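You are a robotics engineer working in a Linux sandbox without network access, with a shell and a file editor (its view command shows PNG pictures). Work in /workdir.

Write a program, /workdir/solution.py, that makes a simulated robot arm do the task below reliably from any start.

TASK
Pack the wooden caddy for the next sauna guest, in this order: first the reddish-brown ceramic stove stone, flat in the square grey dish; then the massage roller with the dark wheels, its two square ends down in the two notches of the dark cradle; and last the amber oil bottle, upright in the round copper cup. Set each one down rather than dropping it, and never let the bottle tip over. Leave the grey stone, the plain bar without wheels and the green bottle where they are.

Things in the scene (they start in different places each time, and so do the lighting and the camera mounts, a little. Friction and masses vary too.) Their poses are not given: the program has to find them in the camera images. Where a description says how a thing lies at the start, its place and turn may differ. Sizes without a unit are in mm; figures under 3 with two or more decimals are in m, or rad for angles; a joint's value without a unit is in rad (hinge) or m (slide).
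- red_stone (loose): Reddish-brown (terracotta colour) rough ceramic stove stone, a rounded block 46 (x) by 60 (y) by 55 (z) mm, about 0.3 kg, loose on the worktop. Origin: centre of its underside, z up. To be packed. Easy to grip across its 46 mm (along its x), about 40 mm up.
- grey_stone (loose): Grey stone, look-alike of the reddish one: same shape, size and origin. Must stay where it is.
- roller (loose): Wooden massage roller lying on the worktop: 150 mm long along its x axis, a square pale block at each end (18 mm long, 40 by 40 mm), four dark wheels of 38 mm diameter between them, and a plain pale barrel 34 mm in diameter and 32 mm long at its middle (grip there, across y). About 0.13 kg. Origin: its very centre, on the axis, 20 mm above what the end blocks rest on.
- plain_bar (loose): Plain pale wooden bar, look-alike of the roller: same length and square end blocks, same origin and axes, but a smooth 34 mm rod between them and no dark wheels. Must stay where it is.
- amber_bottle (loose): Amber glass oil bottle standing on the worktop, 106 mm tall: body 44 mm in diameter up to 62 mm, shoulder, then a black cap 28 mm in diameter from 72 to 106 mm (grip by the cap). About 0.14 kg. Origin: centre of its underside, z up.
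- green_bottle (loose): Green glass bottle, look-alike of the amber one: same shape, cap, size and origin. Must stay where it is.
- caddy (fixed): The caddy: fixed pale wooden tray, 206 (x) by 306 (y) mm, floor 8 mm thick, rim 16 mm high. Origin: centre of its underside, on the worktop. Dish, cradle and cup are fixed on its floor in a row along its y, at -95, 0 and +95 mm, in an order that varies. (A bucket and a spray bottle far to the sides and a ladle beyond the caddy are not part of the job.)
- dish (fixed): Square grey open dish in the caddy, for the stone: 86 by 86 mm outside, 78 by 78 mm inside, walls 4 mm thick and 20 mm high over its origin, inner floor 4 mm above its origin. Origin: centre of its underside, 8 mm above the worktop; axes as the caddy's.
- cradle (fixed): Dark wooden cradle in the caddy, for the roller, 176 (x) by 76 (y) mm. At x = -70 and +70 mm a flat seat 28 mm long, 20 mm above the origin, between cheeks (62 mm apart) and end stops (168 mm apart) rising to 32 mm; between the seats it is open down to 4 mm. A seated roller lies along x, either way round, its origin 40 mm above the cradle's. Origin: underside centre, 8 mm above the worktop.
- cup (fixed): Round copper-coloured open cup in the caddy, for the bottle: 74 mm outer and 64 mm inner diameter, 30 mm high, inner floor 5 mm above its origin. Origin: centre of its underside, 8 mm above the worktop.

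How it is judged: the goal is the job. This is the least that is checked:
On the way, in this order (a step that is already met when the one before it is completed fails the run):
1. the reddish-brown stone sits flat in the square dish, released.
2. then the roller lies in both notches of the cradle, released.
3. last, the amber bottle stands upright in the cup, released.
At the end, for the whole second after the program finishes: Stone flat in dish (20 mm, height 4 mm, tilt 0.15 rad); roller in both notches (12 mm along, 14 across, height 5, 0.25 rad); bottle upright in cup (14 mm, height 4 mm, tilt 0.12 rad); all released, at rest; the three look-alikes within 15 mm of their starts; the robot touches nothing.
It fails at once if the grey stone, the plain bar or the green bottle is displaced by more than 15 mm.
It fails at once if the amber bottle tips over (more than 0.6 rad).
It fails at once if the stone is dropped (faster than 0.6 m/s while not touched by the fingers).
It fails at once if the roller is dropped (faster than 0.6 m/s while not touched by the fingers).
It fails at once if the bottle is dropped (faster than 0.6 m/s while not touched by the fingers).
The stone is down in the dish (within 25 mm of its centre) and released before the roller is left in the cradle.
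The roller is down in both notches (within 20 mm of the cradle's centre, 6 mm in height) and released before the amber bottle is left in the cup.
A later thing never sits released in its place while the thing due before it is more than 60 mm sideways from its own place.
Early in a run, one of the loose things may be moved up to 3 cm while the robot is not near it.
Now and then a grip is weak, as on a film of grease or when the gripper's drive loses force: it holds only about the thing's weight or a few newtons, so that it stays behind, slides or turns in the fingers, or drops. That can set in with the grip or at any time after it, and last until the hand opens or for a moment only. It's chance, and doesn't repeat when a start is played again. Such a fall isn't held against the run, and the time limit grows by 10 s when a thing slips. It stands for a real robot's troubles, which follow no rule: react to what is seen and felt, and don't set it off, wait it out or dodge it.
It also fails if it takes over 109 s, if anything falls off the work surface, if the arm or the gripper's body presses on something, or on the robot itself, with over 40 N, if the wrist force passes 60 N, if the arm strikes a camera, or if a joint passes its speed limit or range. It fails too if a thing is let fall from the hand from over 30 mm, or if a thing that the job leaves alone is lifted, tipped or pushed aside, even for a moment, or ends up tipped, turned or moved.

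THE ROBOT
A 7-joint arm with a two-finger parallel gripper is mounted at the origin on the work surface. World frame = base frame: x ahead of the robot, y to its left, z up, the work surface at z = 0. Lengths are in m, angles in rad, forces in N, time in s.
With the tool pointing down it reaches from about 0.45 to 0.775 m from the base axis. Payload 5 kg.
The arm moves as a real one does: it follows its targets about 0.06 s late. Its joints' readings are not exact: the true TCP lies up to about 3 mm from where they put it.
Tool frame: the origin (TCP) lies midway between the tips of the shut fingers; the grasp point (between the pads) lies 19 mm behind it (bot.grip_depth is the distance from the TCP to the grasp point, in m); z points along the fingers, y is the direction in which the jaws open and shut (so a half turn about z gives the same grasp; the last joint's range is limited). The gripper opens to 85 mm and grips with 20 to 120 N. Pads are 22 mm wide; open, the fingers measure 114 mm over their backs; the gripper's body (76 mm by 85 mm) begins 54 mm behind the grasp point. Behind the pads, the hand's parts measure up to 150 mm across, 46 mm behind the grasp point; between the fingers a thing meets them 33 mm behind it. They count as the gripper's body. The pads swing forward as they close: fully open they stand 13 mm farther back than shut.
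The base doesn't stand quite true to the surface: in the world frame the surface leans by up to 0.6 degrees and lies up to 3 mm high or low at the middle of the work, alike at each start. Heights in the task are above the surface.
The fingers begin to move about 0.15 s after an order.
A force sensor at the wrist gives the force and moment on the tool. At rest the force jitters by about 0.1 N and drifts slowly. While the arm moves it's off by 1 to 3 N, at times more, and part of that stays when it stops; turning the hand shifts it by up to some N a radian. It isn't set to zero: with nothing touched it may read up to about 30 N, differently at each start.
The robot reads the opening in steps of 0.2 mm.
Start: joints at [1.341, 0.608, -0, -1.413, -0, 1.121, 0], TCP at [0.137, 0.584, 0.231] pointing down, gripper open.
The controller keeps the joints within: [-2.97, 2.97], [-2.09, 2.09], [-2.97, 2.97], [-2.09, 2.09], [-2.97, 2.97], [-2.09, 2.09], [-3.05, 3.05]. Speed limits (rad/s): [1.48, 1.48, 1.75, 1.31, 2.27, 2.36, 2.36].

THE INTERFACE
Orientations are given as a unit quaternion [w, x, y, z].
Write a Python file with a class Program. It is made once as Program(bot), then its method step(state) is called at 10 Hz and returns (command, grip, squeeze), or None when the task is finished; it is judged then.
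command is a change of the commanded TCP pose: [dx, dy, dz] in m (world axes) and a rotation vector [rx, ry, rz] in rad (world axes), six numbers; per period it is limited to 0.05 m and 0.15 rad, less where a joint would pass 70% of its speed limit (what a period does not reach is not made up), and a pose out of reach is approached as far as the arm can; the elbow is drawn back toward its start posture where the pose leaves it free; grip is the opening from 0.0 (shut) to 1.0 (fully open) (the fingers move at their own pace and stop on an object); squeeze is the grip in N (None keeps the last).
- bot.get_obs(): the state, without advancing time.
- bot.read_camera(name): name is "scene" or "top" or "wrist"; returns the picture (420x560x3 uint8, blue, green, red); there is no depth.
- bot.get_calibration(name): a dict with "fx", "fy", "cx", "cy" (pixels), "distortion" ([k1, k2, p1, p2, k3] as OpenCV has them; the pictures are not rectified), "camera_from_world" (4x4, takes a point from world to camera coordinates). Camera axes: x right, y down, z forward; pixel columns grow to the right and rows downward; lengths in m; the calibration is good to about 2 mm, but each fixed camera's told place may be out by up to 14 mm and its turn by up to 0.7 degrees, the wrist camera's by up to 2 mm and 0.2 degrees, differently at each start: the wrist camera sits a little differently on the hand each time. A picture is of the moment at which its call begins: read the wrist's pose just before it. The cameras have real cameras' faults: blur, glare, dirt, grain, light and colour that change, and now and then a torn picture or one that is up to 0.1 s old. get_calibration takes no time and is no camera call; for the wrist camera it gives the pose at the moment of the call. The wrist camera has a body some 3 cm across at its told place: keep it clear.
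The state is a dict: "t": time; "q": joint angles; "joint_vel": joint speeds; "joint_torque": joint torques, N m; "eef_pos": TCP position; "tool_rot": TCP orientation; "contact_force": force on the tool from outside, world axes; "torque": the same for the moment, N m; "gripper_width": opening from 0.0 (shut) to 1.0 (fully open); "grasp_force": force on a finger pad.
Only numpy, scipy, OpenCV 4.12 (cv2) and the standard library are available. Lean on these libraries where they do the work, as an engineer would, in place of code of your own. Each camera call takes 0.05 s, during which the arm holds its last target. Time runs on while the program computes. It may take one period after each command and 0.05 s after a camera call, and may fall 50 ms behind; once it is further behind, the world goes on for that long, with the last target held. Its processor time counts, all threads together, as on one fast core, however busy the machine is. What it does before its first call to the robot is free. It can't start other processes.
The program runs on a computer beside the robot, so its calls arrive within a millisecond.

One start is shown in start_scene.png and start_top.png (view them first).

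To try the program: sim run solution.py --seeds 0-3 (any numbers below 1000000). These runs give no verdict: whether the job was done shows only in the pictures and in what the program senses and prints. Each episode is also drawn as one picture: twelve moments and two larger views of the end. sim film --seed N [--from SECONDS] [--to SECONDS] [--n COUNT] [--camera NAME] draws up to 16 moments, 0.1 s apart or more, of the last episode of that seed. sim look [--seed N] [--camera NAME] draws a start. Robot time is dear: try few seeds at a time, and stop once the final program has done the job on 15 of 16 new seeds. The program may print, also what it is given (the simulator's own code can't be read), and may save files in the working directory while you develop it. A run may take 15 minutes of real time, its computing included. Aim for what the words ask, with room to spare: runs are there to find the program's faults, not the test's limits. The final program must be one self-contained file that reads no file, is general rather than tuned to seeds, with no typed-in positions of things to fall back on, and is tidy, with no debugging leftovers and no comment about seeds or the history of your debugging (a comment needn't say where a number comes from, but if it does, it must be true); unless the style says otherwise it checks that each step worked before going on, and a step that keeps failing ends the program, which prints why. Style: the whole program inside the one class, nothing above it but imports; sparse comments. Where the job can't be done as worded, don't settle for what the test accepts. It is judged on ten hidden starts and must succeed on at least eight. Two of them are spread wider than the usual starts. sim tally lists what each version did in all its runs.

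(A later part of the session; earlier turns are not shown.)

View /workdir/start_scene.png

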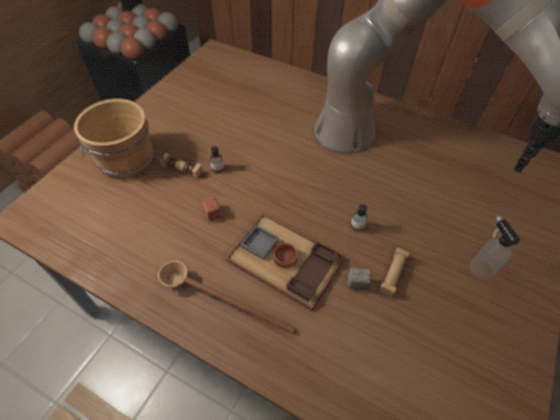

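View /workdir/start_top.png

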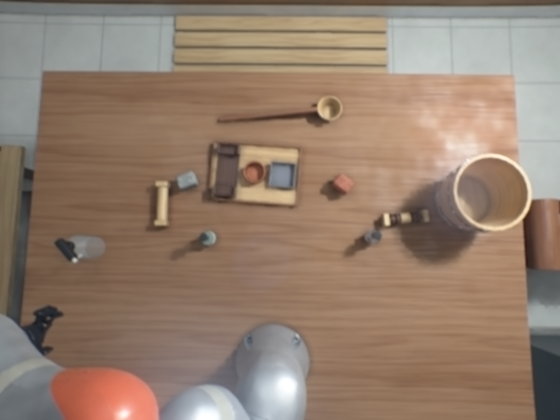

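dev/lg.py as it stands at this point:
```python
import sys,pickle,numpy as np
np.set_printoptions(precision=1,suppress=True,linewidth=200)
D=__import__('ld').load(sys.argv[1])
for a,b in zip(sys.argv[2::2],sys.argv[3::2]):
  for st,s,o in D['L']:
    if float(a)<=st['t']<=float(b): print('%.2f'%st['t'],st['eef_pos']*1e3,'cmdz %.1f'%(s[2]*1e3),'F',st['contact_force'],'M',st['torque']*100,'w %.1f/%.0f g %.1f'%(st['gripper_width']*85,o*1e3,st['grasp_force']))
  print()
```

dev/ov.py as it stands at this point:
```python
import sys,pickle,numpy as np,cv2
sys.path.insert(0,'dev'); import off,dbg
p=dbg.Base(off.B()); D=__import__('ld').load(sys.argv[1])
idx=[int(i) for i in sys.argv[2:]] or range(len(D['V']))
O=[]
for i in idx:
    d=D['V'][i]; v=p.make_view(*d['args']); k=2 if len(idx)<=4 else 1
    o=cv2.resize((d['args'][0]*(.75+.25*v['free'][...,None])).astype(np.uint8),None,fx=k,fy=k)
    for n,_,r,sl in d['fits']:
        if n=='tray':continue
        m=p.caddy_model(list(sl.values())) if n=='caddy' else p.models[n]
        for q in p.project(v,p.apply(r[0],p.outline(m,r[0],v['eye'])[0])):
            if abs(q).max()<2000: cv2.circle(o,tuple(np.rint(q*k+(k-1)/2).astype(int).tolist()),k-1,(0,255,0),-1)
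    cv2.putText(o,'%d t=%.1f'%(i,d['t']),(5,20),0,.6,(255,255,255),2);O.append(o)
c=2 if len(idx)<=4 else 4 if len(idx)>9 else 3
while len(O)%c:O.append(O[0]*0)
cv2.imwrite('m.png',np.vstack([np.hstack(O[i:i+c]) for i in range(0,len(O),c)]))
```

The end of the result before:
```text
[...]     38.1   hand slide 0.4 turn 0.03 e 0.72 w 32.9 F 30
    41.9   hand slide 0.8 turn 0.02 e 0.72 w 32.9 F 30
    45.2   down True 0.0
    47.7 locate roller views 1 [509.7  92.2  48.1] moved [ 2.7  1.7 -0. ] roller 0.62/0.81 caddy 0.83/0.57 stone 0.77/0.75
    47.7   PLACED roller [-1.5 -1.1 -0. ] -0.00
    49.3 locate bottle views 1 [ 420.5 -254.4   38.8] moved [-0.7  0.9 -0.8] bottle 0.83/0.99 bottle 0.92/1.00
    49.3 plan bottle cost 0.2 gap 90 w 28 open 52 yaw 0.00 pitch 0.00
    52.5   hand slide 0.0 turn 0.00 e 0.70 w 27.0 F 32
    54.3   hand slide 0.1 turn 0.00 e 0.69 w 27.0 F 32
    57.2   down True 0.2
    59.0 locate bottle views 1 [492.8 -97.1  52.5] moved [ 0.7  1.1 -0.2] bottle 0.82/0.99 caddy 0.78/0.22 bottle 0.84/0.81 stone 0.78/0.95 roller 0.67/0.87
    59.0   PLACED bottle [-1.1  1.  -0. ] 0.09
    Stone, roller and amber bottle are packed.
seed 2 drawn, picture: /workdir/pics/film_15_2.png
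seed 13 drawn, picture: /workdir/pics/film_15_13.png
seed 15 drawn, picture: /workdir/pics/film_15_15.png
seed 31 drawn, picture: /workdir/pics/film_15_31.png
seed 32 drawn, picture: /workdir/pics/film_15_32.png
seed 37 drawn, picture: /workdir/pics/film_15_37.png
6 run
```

```bash
cd /workdir; python3 dev/lg.py 219723842 37.3 39.7; python3 dev/lg.py 219784035 12.3 14.4 17.2 18;python3 dev/lg.py 219806660 24 25.6;  python3 dev/lg.py 219723844 27.5 33.4; python3 dev/lg.py 219724121 8.3 13.5| cut -c1-50; python3 dev/ov.py 219723844
```

View /workdir/m.png

```text
37.39 [507.6 236.   73.7] cmdz 73.7 F [-1.7 20.8  5.4] M [  1.6  16.8 -62.9] w 31.3/0 g 0.0
37.49 [507.6 236.   73.8] cmdz 73.7 F [-1.9 20.5  7.6] M [-10.5  19.7 -61.1] w 27.0/0 g 31.5
37.59 [507.6 236.   73.8] cmdz 73.7 F [-1.7 20.5  7.4] M [-10.1  18.7 -61.4] w 27.0/0 g 31.5
37.84 [507.5 236.   74.6] cmdz 75.4 F [-1.9 20.6  3.8] M [  1.8  17.1 -59.7] w 27.0/0 g 31.2
37.94 [507.5 235.9  77.1] cmdz 78.7 F [-1.7 21.   4. ] M [  2.2  15.6 -60.7] w 27.0/0 g 31.2
38.04 [507.5 236.   80.5] cmdz 82.1 F [-2.  20.8  4. ] M [  2.   16.3 -60.7] w 27.0/0 g 31.2
38.14 [507.6 236.   83. ] cmdz 83.7 F [-1.7 20.9  4. ] M [  2.7  15.  -62.5] w 27.0/0 g 31.2
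38.24 [507.6 236.   83.7] cmdz 83.7 F [-1.4 20.8  3.8] M [  2.1  16.1 -60.2] w 27.0/0 g 31.2
38.34 [507.6 236.   83.7] cmdz 83.7 F [-1.8 20.7  3.9] M [  2.4  16.2 -61.6] w 27.0/0 g 30.9
38.59 [507.5 235.9  86.1] cmdz 88.4 F [-1.4 20.9  3.9] M [  2.2  15.9 -60.9] w 27.5/0 g 8.6
38.69 [507.5 235.9  93.2] cmdz 97.7 F [-2.  20.7  5.2] M [  1.   17.1 -61.5] w 27.3/0 g 10.1
38.79 [507.5 235.9 105. ] cmdz 111.6 F [-1.1 20.   4.6] M [  1.7  16.9 -60. ] w 26.4/0 g 11.5
38.89 [507.5 236.  121.5] cmdz 130.2 F [-1.  19.9  5.7] M [  1.7  14.5 -61.2] w 11.9/0 g 0.0
38.99 [508.  236.2 130.7] cmdz 130.2 F [-1.2 20.6  6.6] M [  3.3  14.2 -61.1] w 0.2/43 g 0.0
39.09 [507.7 236.  130.3] cmdz 130.2 F [-1.5 20.5  5.5] M [  2.4  16.2 -60.7] w 5.9/43 g 0.0
39.19 [507.6 236.  130.2] cmdz 130.2 F [-1.4 20.4  5.7] M [  2.8  17.8 -59.7] w 20.7/43 g 0.0
39.29 [507.6 236.  130.2] cmdz 130.2 F [-1.7 20.3  5.7] M [  1.   17.9 -60.9] w 35.6/43 g 0.0
39.39 [507.6 236.  130.2] cmdz 130.2 F [-1.7 20.7  5.7] M [  2.9  15.8 -61.7] w 43.0/43 g 0.0
39.49 [507.3 235.9 137.9] cmdz 145.1 F [-2.5 20.5  4.7] M [  2.2  19.6 -61.2] w 43.0/43 g 0.0
39.59 [507.4 235.9 160.8] cmdz 175.0 F [-1.1 20.9  3.3] M [  3.3  13.3 -61.7] w 43.0/43 g 0.0
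39.69 [507.9 236.1 183.5] cmdz 190.0 F [-1.5 21.6  6.7] M [  1.5  16.1 -61.6] w 43.0/43 g 0.0

12.32 [ 619.4 -263.9   15.4] cmdz 15.4 F [-5.5  8.8 -8.8] M [ 3.8 29.1 26.6] w 70.0/0 g 0.0
12.43 [ 619.4 -263.9   15.4] cmdz 15.4 F [-5.7  8.6 -8.7] M [ 3.5 29.1 26.7] w 64.2/0 g 0.0
12.53 [ 619.3 -263.9   15.4] cmdz 15.4 F [-5.6  8.6 -8.6] M [ 4.8 28.3 26.3] w 49.7/0 g 0.0
12.62 [ 619.5 -263.9   15.6] cmdz 15.4 F [-5.9  8.7 -5.9] M [15.4 22.  27. ] w 45.5/0 g 31.8
12.72 [ 619.5 -263.9   15.6] cmdz 15.4 F [-5.9  8.7 -5.7] M [11.9 20.6 27.4] w 45.5/0 g 31.8
12.97 [ 619.3 -263.9   16.2] cmdz 17.1 F [-5.6  8.8 -9.7] M [ 7.9 14.4 26.1] w 45.7/0 g 8.4
13.07 [ 619.3 -263.8   18.8] cmdz 20.4 F [-5.9  8.3 -9.9] M [ 7.8 18.1 26.3] w 45.7/0 g 7.6
13.18 [ 619.4 -263.9   22.2] cmdz 23.7 F [-5.7  7.9 -9. ] M [ 6.1 19.9 25.9] w 45.7/0 g 6.8
13.28 [ 619.4 -263.9   24.7] cmdz 25.4 F [-5.5  8.5 -9.4] M [ 4.9 25.8 25.5] w 45.7/0 g 6.2
13.38 [ 619.4 -263.9   25.5] cmdz 25.4 F [-5.8  8.2 -9.3] M [ 1.5 23.8 25.8] w 45.7/0 g 8.3
13.47 [ 619.4 -263.9   25.4] cmdz 25.4 F [-5.9  8.2 -8.1] M [ 2.6 26.4 26.3] w 45.7/0 g 8.4
13.72 [ 619.4 -263.9   25.4] cmdz 25.4 F [-5.8  8.  -8.2] M [ 1.6 24.5 26.6] w 45.7/0 g 8.4
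13.82 [ 619.4 -263.9   25.2] cmdz 25.0 F [-6.1  8.2 -7.9] M [ 3.3 28.5 25.6] w 45.7/0 g 8.6
13.93 [ 619.4 -263.9   24.8] cmdz 24.6 F [-6.2  8.3 -7.6] M [ 4.6 28.1 26. ] w 45.7/0 g 8.7
14.03 [ 619.4 -263.9   24.4] cmdz 24.2 F [-6.2  8.1 -7.8] M [ 4.1 29.5 25.3] w 45.7/0 g 8.8
14.12 [ 619.4 -263.9   24. ] cmdz 23.8 F [-6.3  8.2 -7.7] M [ 3.3 30.6 24.5] w 45.7/0 g 8.9
14.22 [ 619.4 -263.9   23.6] cmdz 23.4 F [-6.4  8.3 -7.7] M [ 3.  29.2 25.1] w 45.7/0 g 9.1
14.32 [ 619.4 -263.9   23.2] cmdz 23.0 F [-6.1  7.9 -7.8] M [ 4.6 29.5 25. ] w 45.7/0 g 9.2

17.23 [ 619.3 -263.9   11.6] cmdz 11.4 F [-6.7  8.  -7.7] M [ 0.8 39.2 25. ] w 45.7/0 g 8.4
17.32 [ 619.3 -263.9   11.2] cmdz 11.0 F [-6.6  8.  -7.5] M [ 1.6 39.3 25. ] w 45.7/0 g 8.4
17.43 [ 619.3 -263.9   10.8] cmdz 10.6 F [-6.6  8.  -7.7] M [ 2.4 39.3 25.2] w 45.7/0 g 8.4
17.52 [ 619.3 -263.9   10.4] cmdz 10.2 F [-6.8  7.8 -7.4] M [ 0.9 41.4 24.3] w 45.7/0 g 8.4
17.62 [ 619.3 -263.9   10. ] cmdz 9.8 F [-6.7  8.1 -7.7] M [-0.4 42.7 24.4] w 45.7/0 g 8.4
17.73 [ 619.3 -263.9    9.6] cmdz 9.4 F [-6.7  8.  -7.9] M [ 0.2 41.6 25.3] w 45.7/0 g 8.4
17.82 [ 619.3 -263.9    9.4] cmdz 9.4 F [-6.4  7.9 -7.8] M [-0.  40.2 25.1] w 45.7/62 g 8.4
17.93 [ 619.4 -263.9    9.4] cmdz 9.4 F [-5.6  8.3 -8.5] M [ 4.8 29.  25.8] w 51.5/62 g 0.0

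24.02 [ 395.4 -349.8    4.5] cmdz 4.5 F [-1.5 -2.1  4.1] M [ 13.9 -13.   -1.4] w 52.1/0 g 0.0
24.12 [ 395.4 -349.8    4.5] cmdz 4.5 F [-1.6 -2.1  3.8] M [ 14.3 -13.   -1.6] w 37.3/0 g 0.0
24.22 [ 395.5 -349.9    4.6] cmdz 4.5 F [-2.8 -1.1 11.1] M [31.9  6.5  3. ] w 32.9/0 g 29.1
24.32 [ 395.5 -349.9    4.6] cmdz 4.5 F [-2.7 -1.2 11. ] M [33.4  7.9  2.8] w 32.9/0 g 29.1
24.57 [ 395.4 -349.8    5.3] cmdz 6.1 F [-2.  -1.4  3.6] M [ 17.3 -14.6  -0.1] w 33.6/0 g 5.5
24.67 [ 395.4 -349.8    7.9] cmdz 9.5 F [-1.6 -1.8  3.4] M [ 16.9 -12.4  -0.9] w 33.6/0 g 5.3
24.77 [ 395.4 -349.8   11.2] cmdz 12.8 F [-1.9 -1.8  3.3] M [ 17.5 -13.   -0.7] w 33.6/0 g 4.9
24.87 [ 395.4 -349.9   13.7] cmdz 14.5 F [-1.5 -2.   3.7] M [ 14.7 -13.6  -1.3] w 33.6/0 g 4.7
24.97 [ 395.5 -349.9   14.5] cmdz 14.5 F [-1.5 -2.2  3.8] M [ 13.4 -15.5  -0.6] w 33.6/0 g 4.6
25.07 [ 395.4 -349.9   14.5] cmdz 14.5 F [-1.6 -2.2  4.8] M [ 11.5 -15.6  -1.6] w 33.6/0 g 5.0
25.32 [ 395.4 -349.9   14.5] cmdz 14.5 F [-1.1 -1.9  4.4] M [ 17.9 -21.1  -1.5] w 33.5/0 g 5.5
25.42 [ 395.4 -349.8   14.3] cmdz 14.1 F [-1.5 -1.8  4.8] M [ 16.1 -13.3   0.3] w 33.5/0 g 5.5
25.52 [ 395.4 -349.8   13.8] cmdz 13.7 F [-1.5 -2.2  4.8] M [ 15.5 -12.2  -1.4] w 33.5/0 g 5.6

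27.57 [655.5 317.5  17. ] cmdz 17.8 F [-10.1  -5.3  -0.3] M [-22.8 -26.   20.7] w 36.7/0 g 30.1
27.68 [655.6 317.5  17.8] cmdz 17.8 F [-10.2  -5.1  -0.4] M [-21.5 -25.9  21.8] w 36.7/0 g 30.1
27.77 [655.5 317.5  17.7] cmdz 17.8 F [-10.3  -5.2  -0.7] M [-23.1 -25.8  22.4] w 36.7/0 g 30.1
28.02 [655.4 317.4  20.1] cmdz 22.5 F [-9.7 -5.1 -0.8] M [-23.6 -27.   21.6] w 36.7/0 g 30.1
28.12 [655.4 317.4  27.4] cmdz 32.1 F [-9.6 -5.1 -0.3] M [-23.7 -28.2  20. ] w 36.7/0 g 30.1
28.23 [655.4 317.4  39.5] cmdz 46.3 F [-9.8 -5.3 -0.2] M [-24.2 -28.2  21.1] w 36.7/0 g 30.1
28.32 [655.4 317.5  56.4] cmdz 65.4 F [-9.  -4.9 -1. ] M [-22.3 -27.8  20.1] w 36.7/0 g 30.1
28.43 [655.5 317.5  75.6] cmdz 84.5 F [-9.7 -5.1 -0.8] M [-22.4 -26.3  20.5] w 36.7/0 g 30.1
28.52 [655.6 317.5  94.7] cmdz 103.5 F [-10.1  -5.   -1.2] M [-22.  -26.3  20.6] w 36.7/0 g 30.1
28.62 [655.7 317.5 111.4] cmdz 117.8 F [-10.3  -4.5   1.3] M [-22.3 -26.5  20.2] w 36.7/0 g 30.1
28.73 [655.6 317.5 123.1] cmdz 127.3 F [-9.5 -5.4  0.1] M [-22.3 -25.5  21.1] w 36.7/0 g 30.1
28.82 [655.6 317.5 130.1] cmdz 132.1 F [-10.   -5.2  -0.3] M [-22.9 -25.9  20.7] w 36.7/0 g 30.1
28.93 [656.9 314.1 132.3] cmdz 132.1 F [-10.7  -4.5   0.1] M [-19.4 -25.3  19.9] w 36.7/0 g 30.1
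29.02 [660.7 303.5 132.1] cmdz 132.1 F [-10.2  -5.1  -0.6] M [-18.8 -25.4  20.2] w 36.7/0 g 30.1
29.12 [666.8 285.9 132. ] cmdz 132.1 F [-9.8 -4.8 -1. ] M [-18.1 -27.2  21.1] w 36.7/0 g 30.1
29.23 [674.6 261.1 132. ] cmdz 132.1 F [-9.4 -4.3 -0.6] M [-16.2 -29.7  18.8] w 36.7/0 g 30.1
29.32 [682.5 232.5 132. ] cmdz 132.1 F [-10.   -5.7  -0.7] M [-16.4 -31.3  20.3] w 36.7/0 g 30.1
29.43 [689.1 203.9 132. ] cmdz 132.1 F [-8.6 -4.4 -0.1] M [-15.6 -32.1  17.5] w 36.7/0 g 30.1
29.52 [694.4 175.1 132. ] cmdz 132.1 F [-10.1  -4.5   0.1] M [-14.8 -31.7  18.4] w 36.7/0 g 30.1
29.62 [698.6 146.  132. ] cmdz 132.1 F [-8.2 -5.5  0.4] M [-13.2 -27.8  19.1] w 36.7/0 g 30.2
29.73 [701.6 116.8 132. ] cmdz 132.1 F [-10.3  -3.7  -0.1] M [-10.4 -31.1  16.6] w 36.6/0 g 33.7
29.82 [703.4  87.5 132. ] cmdz 132.1 F [-9.3 -5.5 -0.5] M [-10.7 -33.5  16.6] w 36.6/0 g 33.7
29.93 [704.   58.2 132. ] cmdz 132.1 F [-11.   -4.2  -1.1] M [ -7.2 -32.8  16.1] w 36.6/0 g 33.7
30.02 [703.3  28.9 132. ] cmdz 132.1 F [-8.5 -4.6 -0.9] M [ -5.3 -33.4  15.2] w 36.6/0 g 33.7
30.12 [701.8   3.3 132. ] cmdz 132.1 F [-8.8 -5.1 -0.1] M [ -7.8 -32.9  15.9] w 36.6/0 g 33.7
30.23 [700.1 -14.7 132. ] cmdz 132.1 F [-9.5 -5.3 -0.8] M [ -5.7 -31.5  15.8] w 36.6/0 g 33.7
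30.32 [698.9 -25.3 132.1] cmdz 132.1 F [-9.7 -4.7 -0.3] M [ -4.1 -32.4  13.8] w 36.6/0 g 33.7
30.43 [698.5 -28.6 132.1] cmdz 132.1 F [-9.4 -4.9 -0.6] M [ -2.2 -32.6  15.4] w 36.6/0 g 33.7
30.52 [698.5 -28.4 132. ] cmdz 132.1 F [-9.6 -4.8 -0.5] M [ -1.2 -33.4  14.3] w 36.6/0 g 33.7
30.77 [698.4 -28.3 132.1] cmdz 132.1 F [-9.3 -4.6 -0.5] M [ -2.1 -34.   14.5] w 36.6/0 g 33.8
30.88 [698.2 -28.4 132.2] cmdz 132.1 F [-10.   -4.7  -0.8] M [ -0.1 -34.   13. ] w 36.6/0 g 33.8
30.98 [697.9 -28.4 132.2] cmdz 132.1 F [-9.8 -4.6 -0.3] M [ -1.4 -39.6  14.3] w 36.6/0 g 33.8
31.07 [697.5 -28.4 132. ] cmdz 132.1 F [-9.9 -4.7 -0.7] M [ -0.3 -44.4  15. ] w 36.6/0 g 33.8
31.18 [697.1 -28.4 132. ] cmdz 132.1 F [-9.3 -4.9 -0.6] M [ -1.2 -49.1  14.2] w 36.6/0 g 33.8
31.27 [696.8 -28.4 132. ] cmdz 132.1 F [-9.5 -4.7 -0.5] M [  0.1 -51.8  14.1] w 36.6/0 g 33.8
31.38 [696.5 -28.4 132. ] cmdz 132.1 F [-9.4 -4.7 -0. ] M [ -0.8 -53.   14.6] w 36.6/0 g 33.8
31.48 [696.3 -28.4 132. ] cmdz 132.1 F [-9.2 -4.8 -0.5] M [  0.1 -54.6  14.5] w 36.6/0 g 33.8
31.57 [696.1 -28.4 132. ] cmdz 132.1 F [-9.6 -4.5  0.2] M [ -0.2 -55.7  12.6] w 36.6/0 g 33.8
31.68 [696.  -28.5 132.1] cmdz 132.1 F [-9.4 -4.4 -0. ] M [ -0.2 -58.   14.4] w 36.6/0 g 33.8
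31.77 [692.5 -28.3 131.7] cmdz 132.1 F [-9.3 -4.8 -0.8] M [ -0.6 -61.   14.6] w 36.6/0 g 33.8
31.88 [691.3 -28.4 128.7] cmdz 132.1 F [-9.6 -5.  -0.5] M [ -0.1 -60.5  14.4] w 36.6/0 g 33.8
31.98 [690.1 -28.4 124.8] cmdz 132.1 F [-9.1 -5.  -1.3] M [  0.4 -65.   13.5] w 36.6/0 g 33.8
32.08 [688.4 -28.3 125.6] cmdz 132.1 F [-9.2 -4.5 -0.2] M [ -0.5 -59.4  12.2] w 36.6/0 g 33.8
32.17 [688.4 -28.3 125.6] cmdz 132.1 F [-9.3 -4.5 -0.5] M [ -0.3 -62.5  13.8] w 36.6/0 g 33.8
32.27 [691.1 -28.4 124.4] cmdz 128.9 F [-9.1 -4.6  0.1] M [  0.8 -59.7  15.8] w 36.6/0 g 33.8
32.38 [692.9 -28.4 122.4] cmdz 132.1 F [-9.2 -5.3 -1.3] M [  1.2 -63.5  14.9] w 36.6/0 g 33.8
32.48 [692.9 -28.4 122.5] cmdz 132.1 F [-9.8 -5.3 -0.3] M [ -1.1 -58.1  14.8] w 36.6/0 g 33.8
32.58 [692.9 -28.4 122.6] cmdz 132.1 F [-9.8 -5.2 -0.4] M [  0.4 -59.6  15.5] w 36.6/0 g 33.8
32.67 [692.3 -28.4 122.9] cmdz 122.7 F [-10.2  -4.7  -0.1] M [  1.5 -56.2  14.2] w 36.6/0 g 33.8
32.77 [692.2 -28.3 123.1] cmdz 123.0 F [-10.1  -5.1  -0.4] M [ -0.5 -61.   15.3] w 36.6/0 g 33.8
32.88 [690.5 -28.2 124.5] cmdz 126.6 F [-10.3  -4.9   0.4] M [  0.9 -61.   14. ] w 36.6/0 g 33.8
32.98 [689.4 -28.3 124.6] cmdz 130.3 F [-9.6 -5.  -0.8] M [  0.3 -62.8  14.6] w 36.6/0 g 33.8
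33.08 [686.8 -28.2 125.8] cmdz 132.1 F [-9.2 -4.5 -0.9] M [  1.5 -63.9  14.4] w 36.6/0 g 33.8
33.17 [685.5 -28.2 127.2] cmdz 132.1 F [-9.5 -5.1 -0.5] M [ -0.3 -61.4  15. ] w 36.6/0 g 33.8
33.27 [685.4 -28.2 127. ] cmdz 132.1 F [-9.6 -5.  -0.8] M [  1.7 -64.3  14.3] w 36.6/0 g 33.8

8.32 [ 336.7 -304.5  190. ] cmdz 190.0 F [ -0.7  -
8.57 [ 336.8 -304.7  189.7] cmdz 189.5 F [ -0.7  -
8.67 [ 337.  -305.1  188.9] cmdz 188.4 F [ -0.4  -
8.77 [ 337.2 -305.8  187.6] cmdz 186.9 F [ -0.8  -
8.87 [ 337.6 -306.8  185.7] cmdz 184.8 F [ -0.9  -
8.97 [ 337.9 -308.   183.7] cmdz 182.7 F [ -1.1  -
9.07 [ 338.4 -309.1  181.6] cmdz 180.6 F [ -0.6  -
9.17 [ 338.8 -310.2  179.5] cmdz 178.5 F [ -0.4  -
9.27 [ 339.1 -311.3  177.4] cmdz 176.5 F [ -0.4  -
9.37 [ 339.5 -312.4  175.3] cmdz 174.4 F [ -0.7  -
9.47 [ 339.9 -313.6  173.2] cmdz 172.3 F [ -0.1  -
9.57 [ 340.3 -314.7  171.2] cmdz 170.2 F [  0.2  -
9.67 [ 340.7 -315.8  169.1] cmdz 168.1 F [ -0.2  -
9.77 [ 341.1 -316.9  167. ] cmdz 166.0 F [ -0.6  -
9.87 [ 341.5 -318.1  164.9] cmdz 164.0 F [ -0.7  -
9.97 [ 341.9 -319.2  162.8] cmdz 161.9 F [ -0.6  -
10.07 [ 342.3 -320.3  160.7] cmdz 159.8 F [ -0.6  
10.17 [ 342.7 -321.5  158.6] cmdz 157.7 F [ -0.1  
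10.27 [ 343.  -322.6  156.6] cmdz 155.6 F [ -0.1  
10.37 [ 343.4 -323.8  154.5] cmdz 153.5 F [ -0.6  
10.47 [ 343.8 -324.9  152.4] cmdz 151.5 F [ -1.1  
10.57 [ 344.2 -326.1  150.3] cmdz 149.4 F [ -0.3  
10.67 [ 344.5 -327.2  148.2] cmdz 147.3 F [  0.1  
10.77 [ 344.9 -328.3  146.2] cmdz 145.2 F [ -0.   
10.87 [ 345.3 -329.5  144.1] cmdz 143.1 F [ -0.5  
10.97 [ 345.6 -330.5  142.3] cmdz 141.6 F [ -0.4  
11.07 [ 345.8 -331.2  141. ] cmdz 140.5 F [ -0.8  
11.17 [ 345.9 -331.6  140.2] cmdz 140.0 F [ -0.7  
11.27 [ 346.  -331.7  140. ] cmdz 140.0 F [ -0.4  
11.37 [ 346.  -331.7  140. ] cmdz 140.0 F [ -0.3  
11.47 [ 346.1 -331.8  137.8] cmdz 135.8 F [ -0.2  
11.57 [ 346.1 -331.8  131.4] cmdz 127.4 F [ -0.3  
11.67 [ 346.1 -331.8  120.7] cmdz 114.8 F [ -0.   
11.77 [ 346.1 -331.9  105.8] cmdz 97.9 F [ -0.1  -
11.87 [ 346.1 -331.8   88.8] cmdz 81.1 F [  0.3  -
11.97 [ 346.  -331.7   74.2] cmdz 68.5 F [ -0.1  -
12.07 [ 345.9 -331.6   63.8] cmdz 60.1 F [  0.1  -
12.17 [ 345.9 -331.6   57.7] cmdz 55.9 F [  0.   -
12.27 [ 345.9 -331.7   54.2] cmdz 53.0 F [  0.1  -
12.37 [ 346.  -331.8   50. ] cmdz 47.3 F [ -0.4  -
12.47 [ 346.  -331.7   44.2] cmdz 41.6 F [ -0.5  -
12.57 [ 346.  -331.7   38.5] cmdz 35.9 F [ -0.   -
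12.67 [ 346.  -331.7   32.8] cmdz 30.1 F [ -0.3  -
12.77 [ 346.  -331.7   27. ] cmdz 24.4 F [ -0.   -
12.87 [ 346.  -331.7   21.3] cmdz 18.7 F [ -0.5  -
12.97 [ 345.9 -331.7   17.1] cmdz 15.9 F [ -0.1  -
13.07 [ 345.9 -331.6   15.8] cmdz 15.9 F [ -0.1  -
13.17 [ 346.  -331.7   15.8] cmdz 15.9 F [ -0.2  -
13.27 [ 346.  -331.7   15.9] cmdz 15.9 F [ -0.3  -
13.37 [ 346.  -331.7   15.9] cmdz 15.9 F [ -0.4  -
13.47 [ 346.  -331.7   15.8] cmdz 15.9 F [ -0.4  -
```

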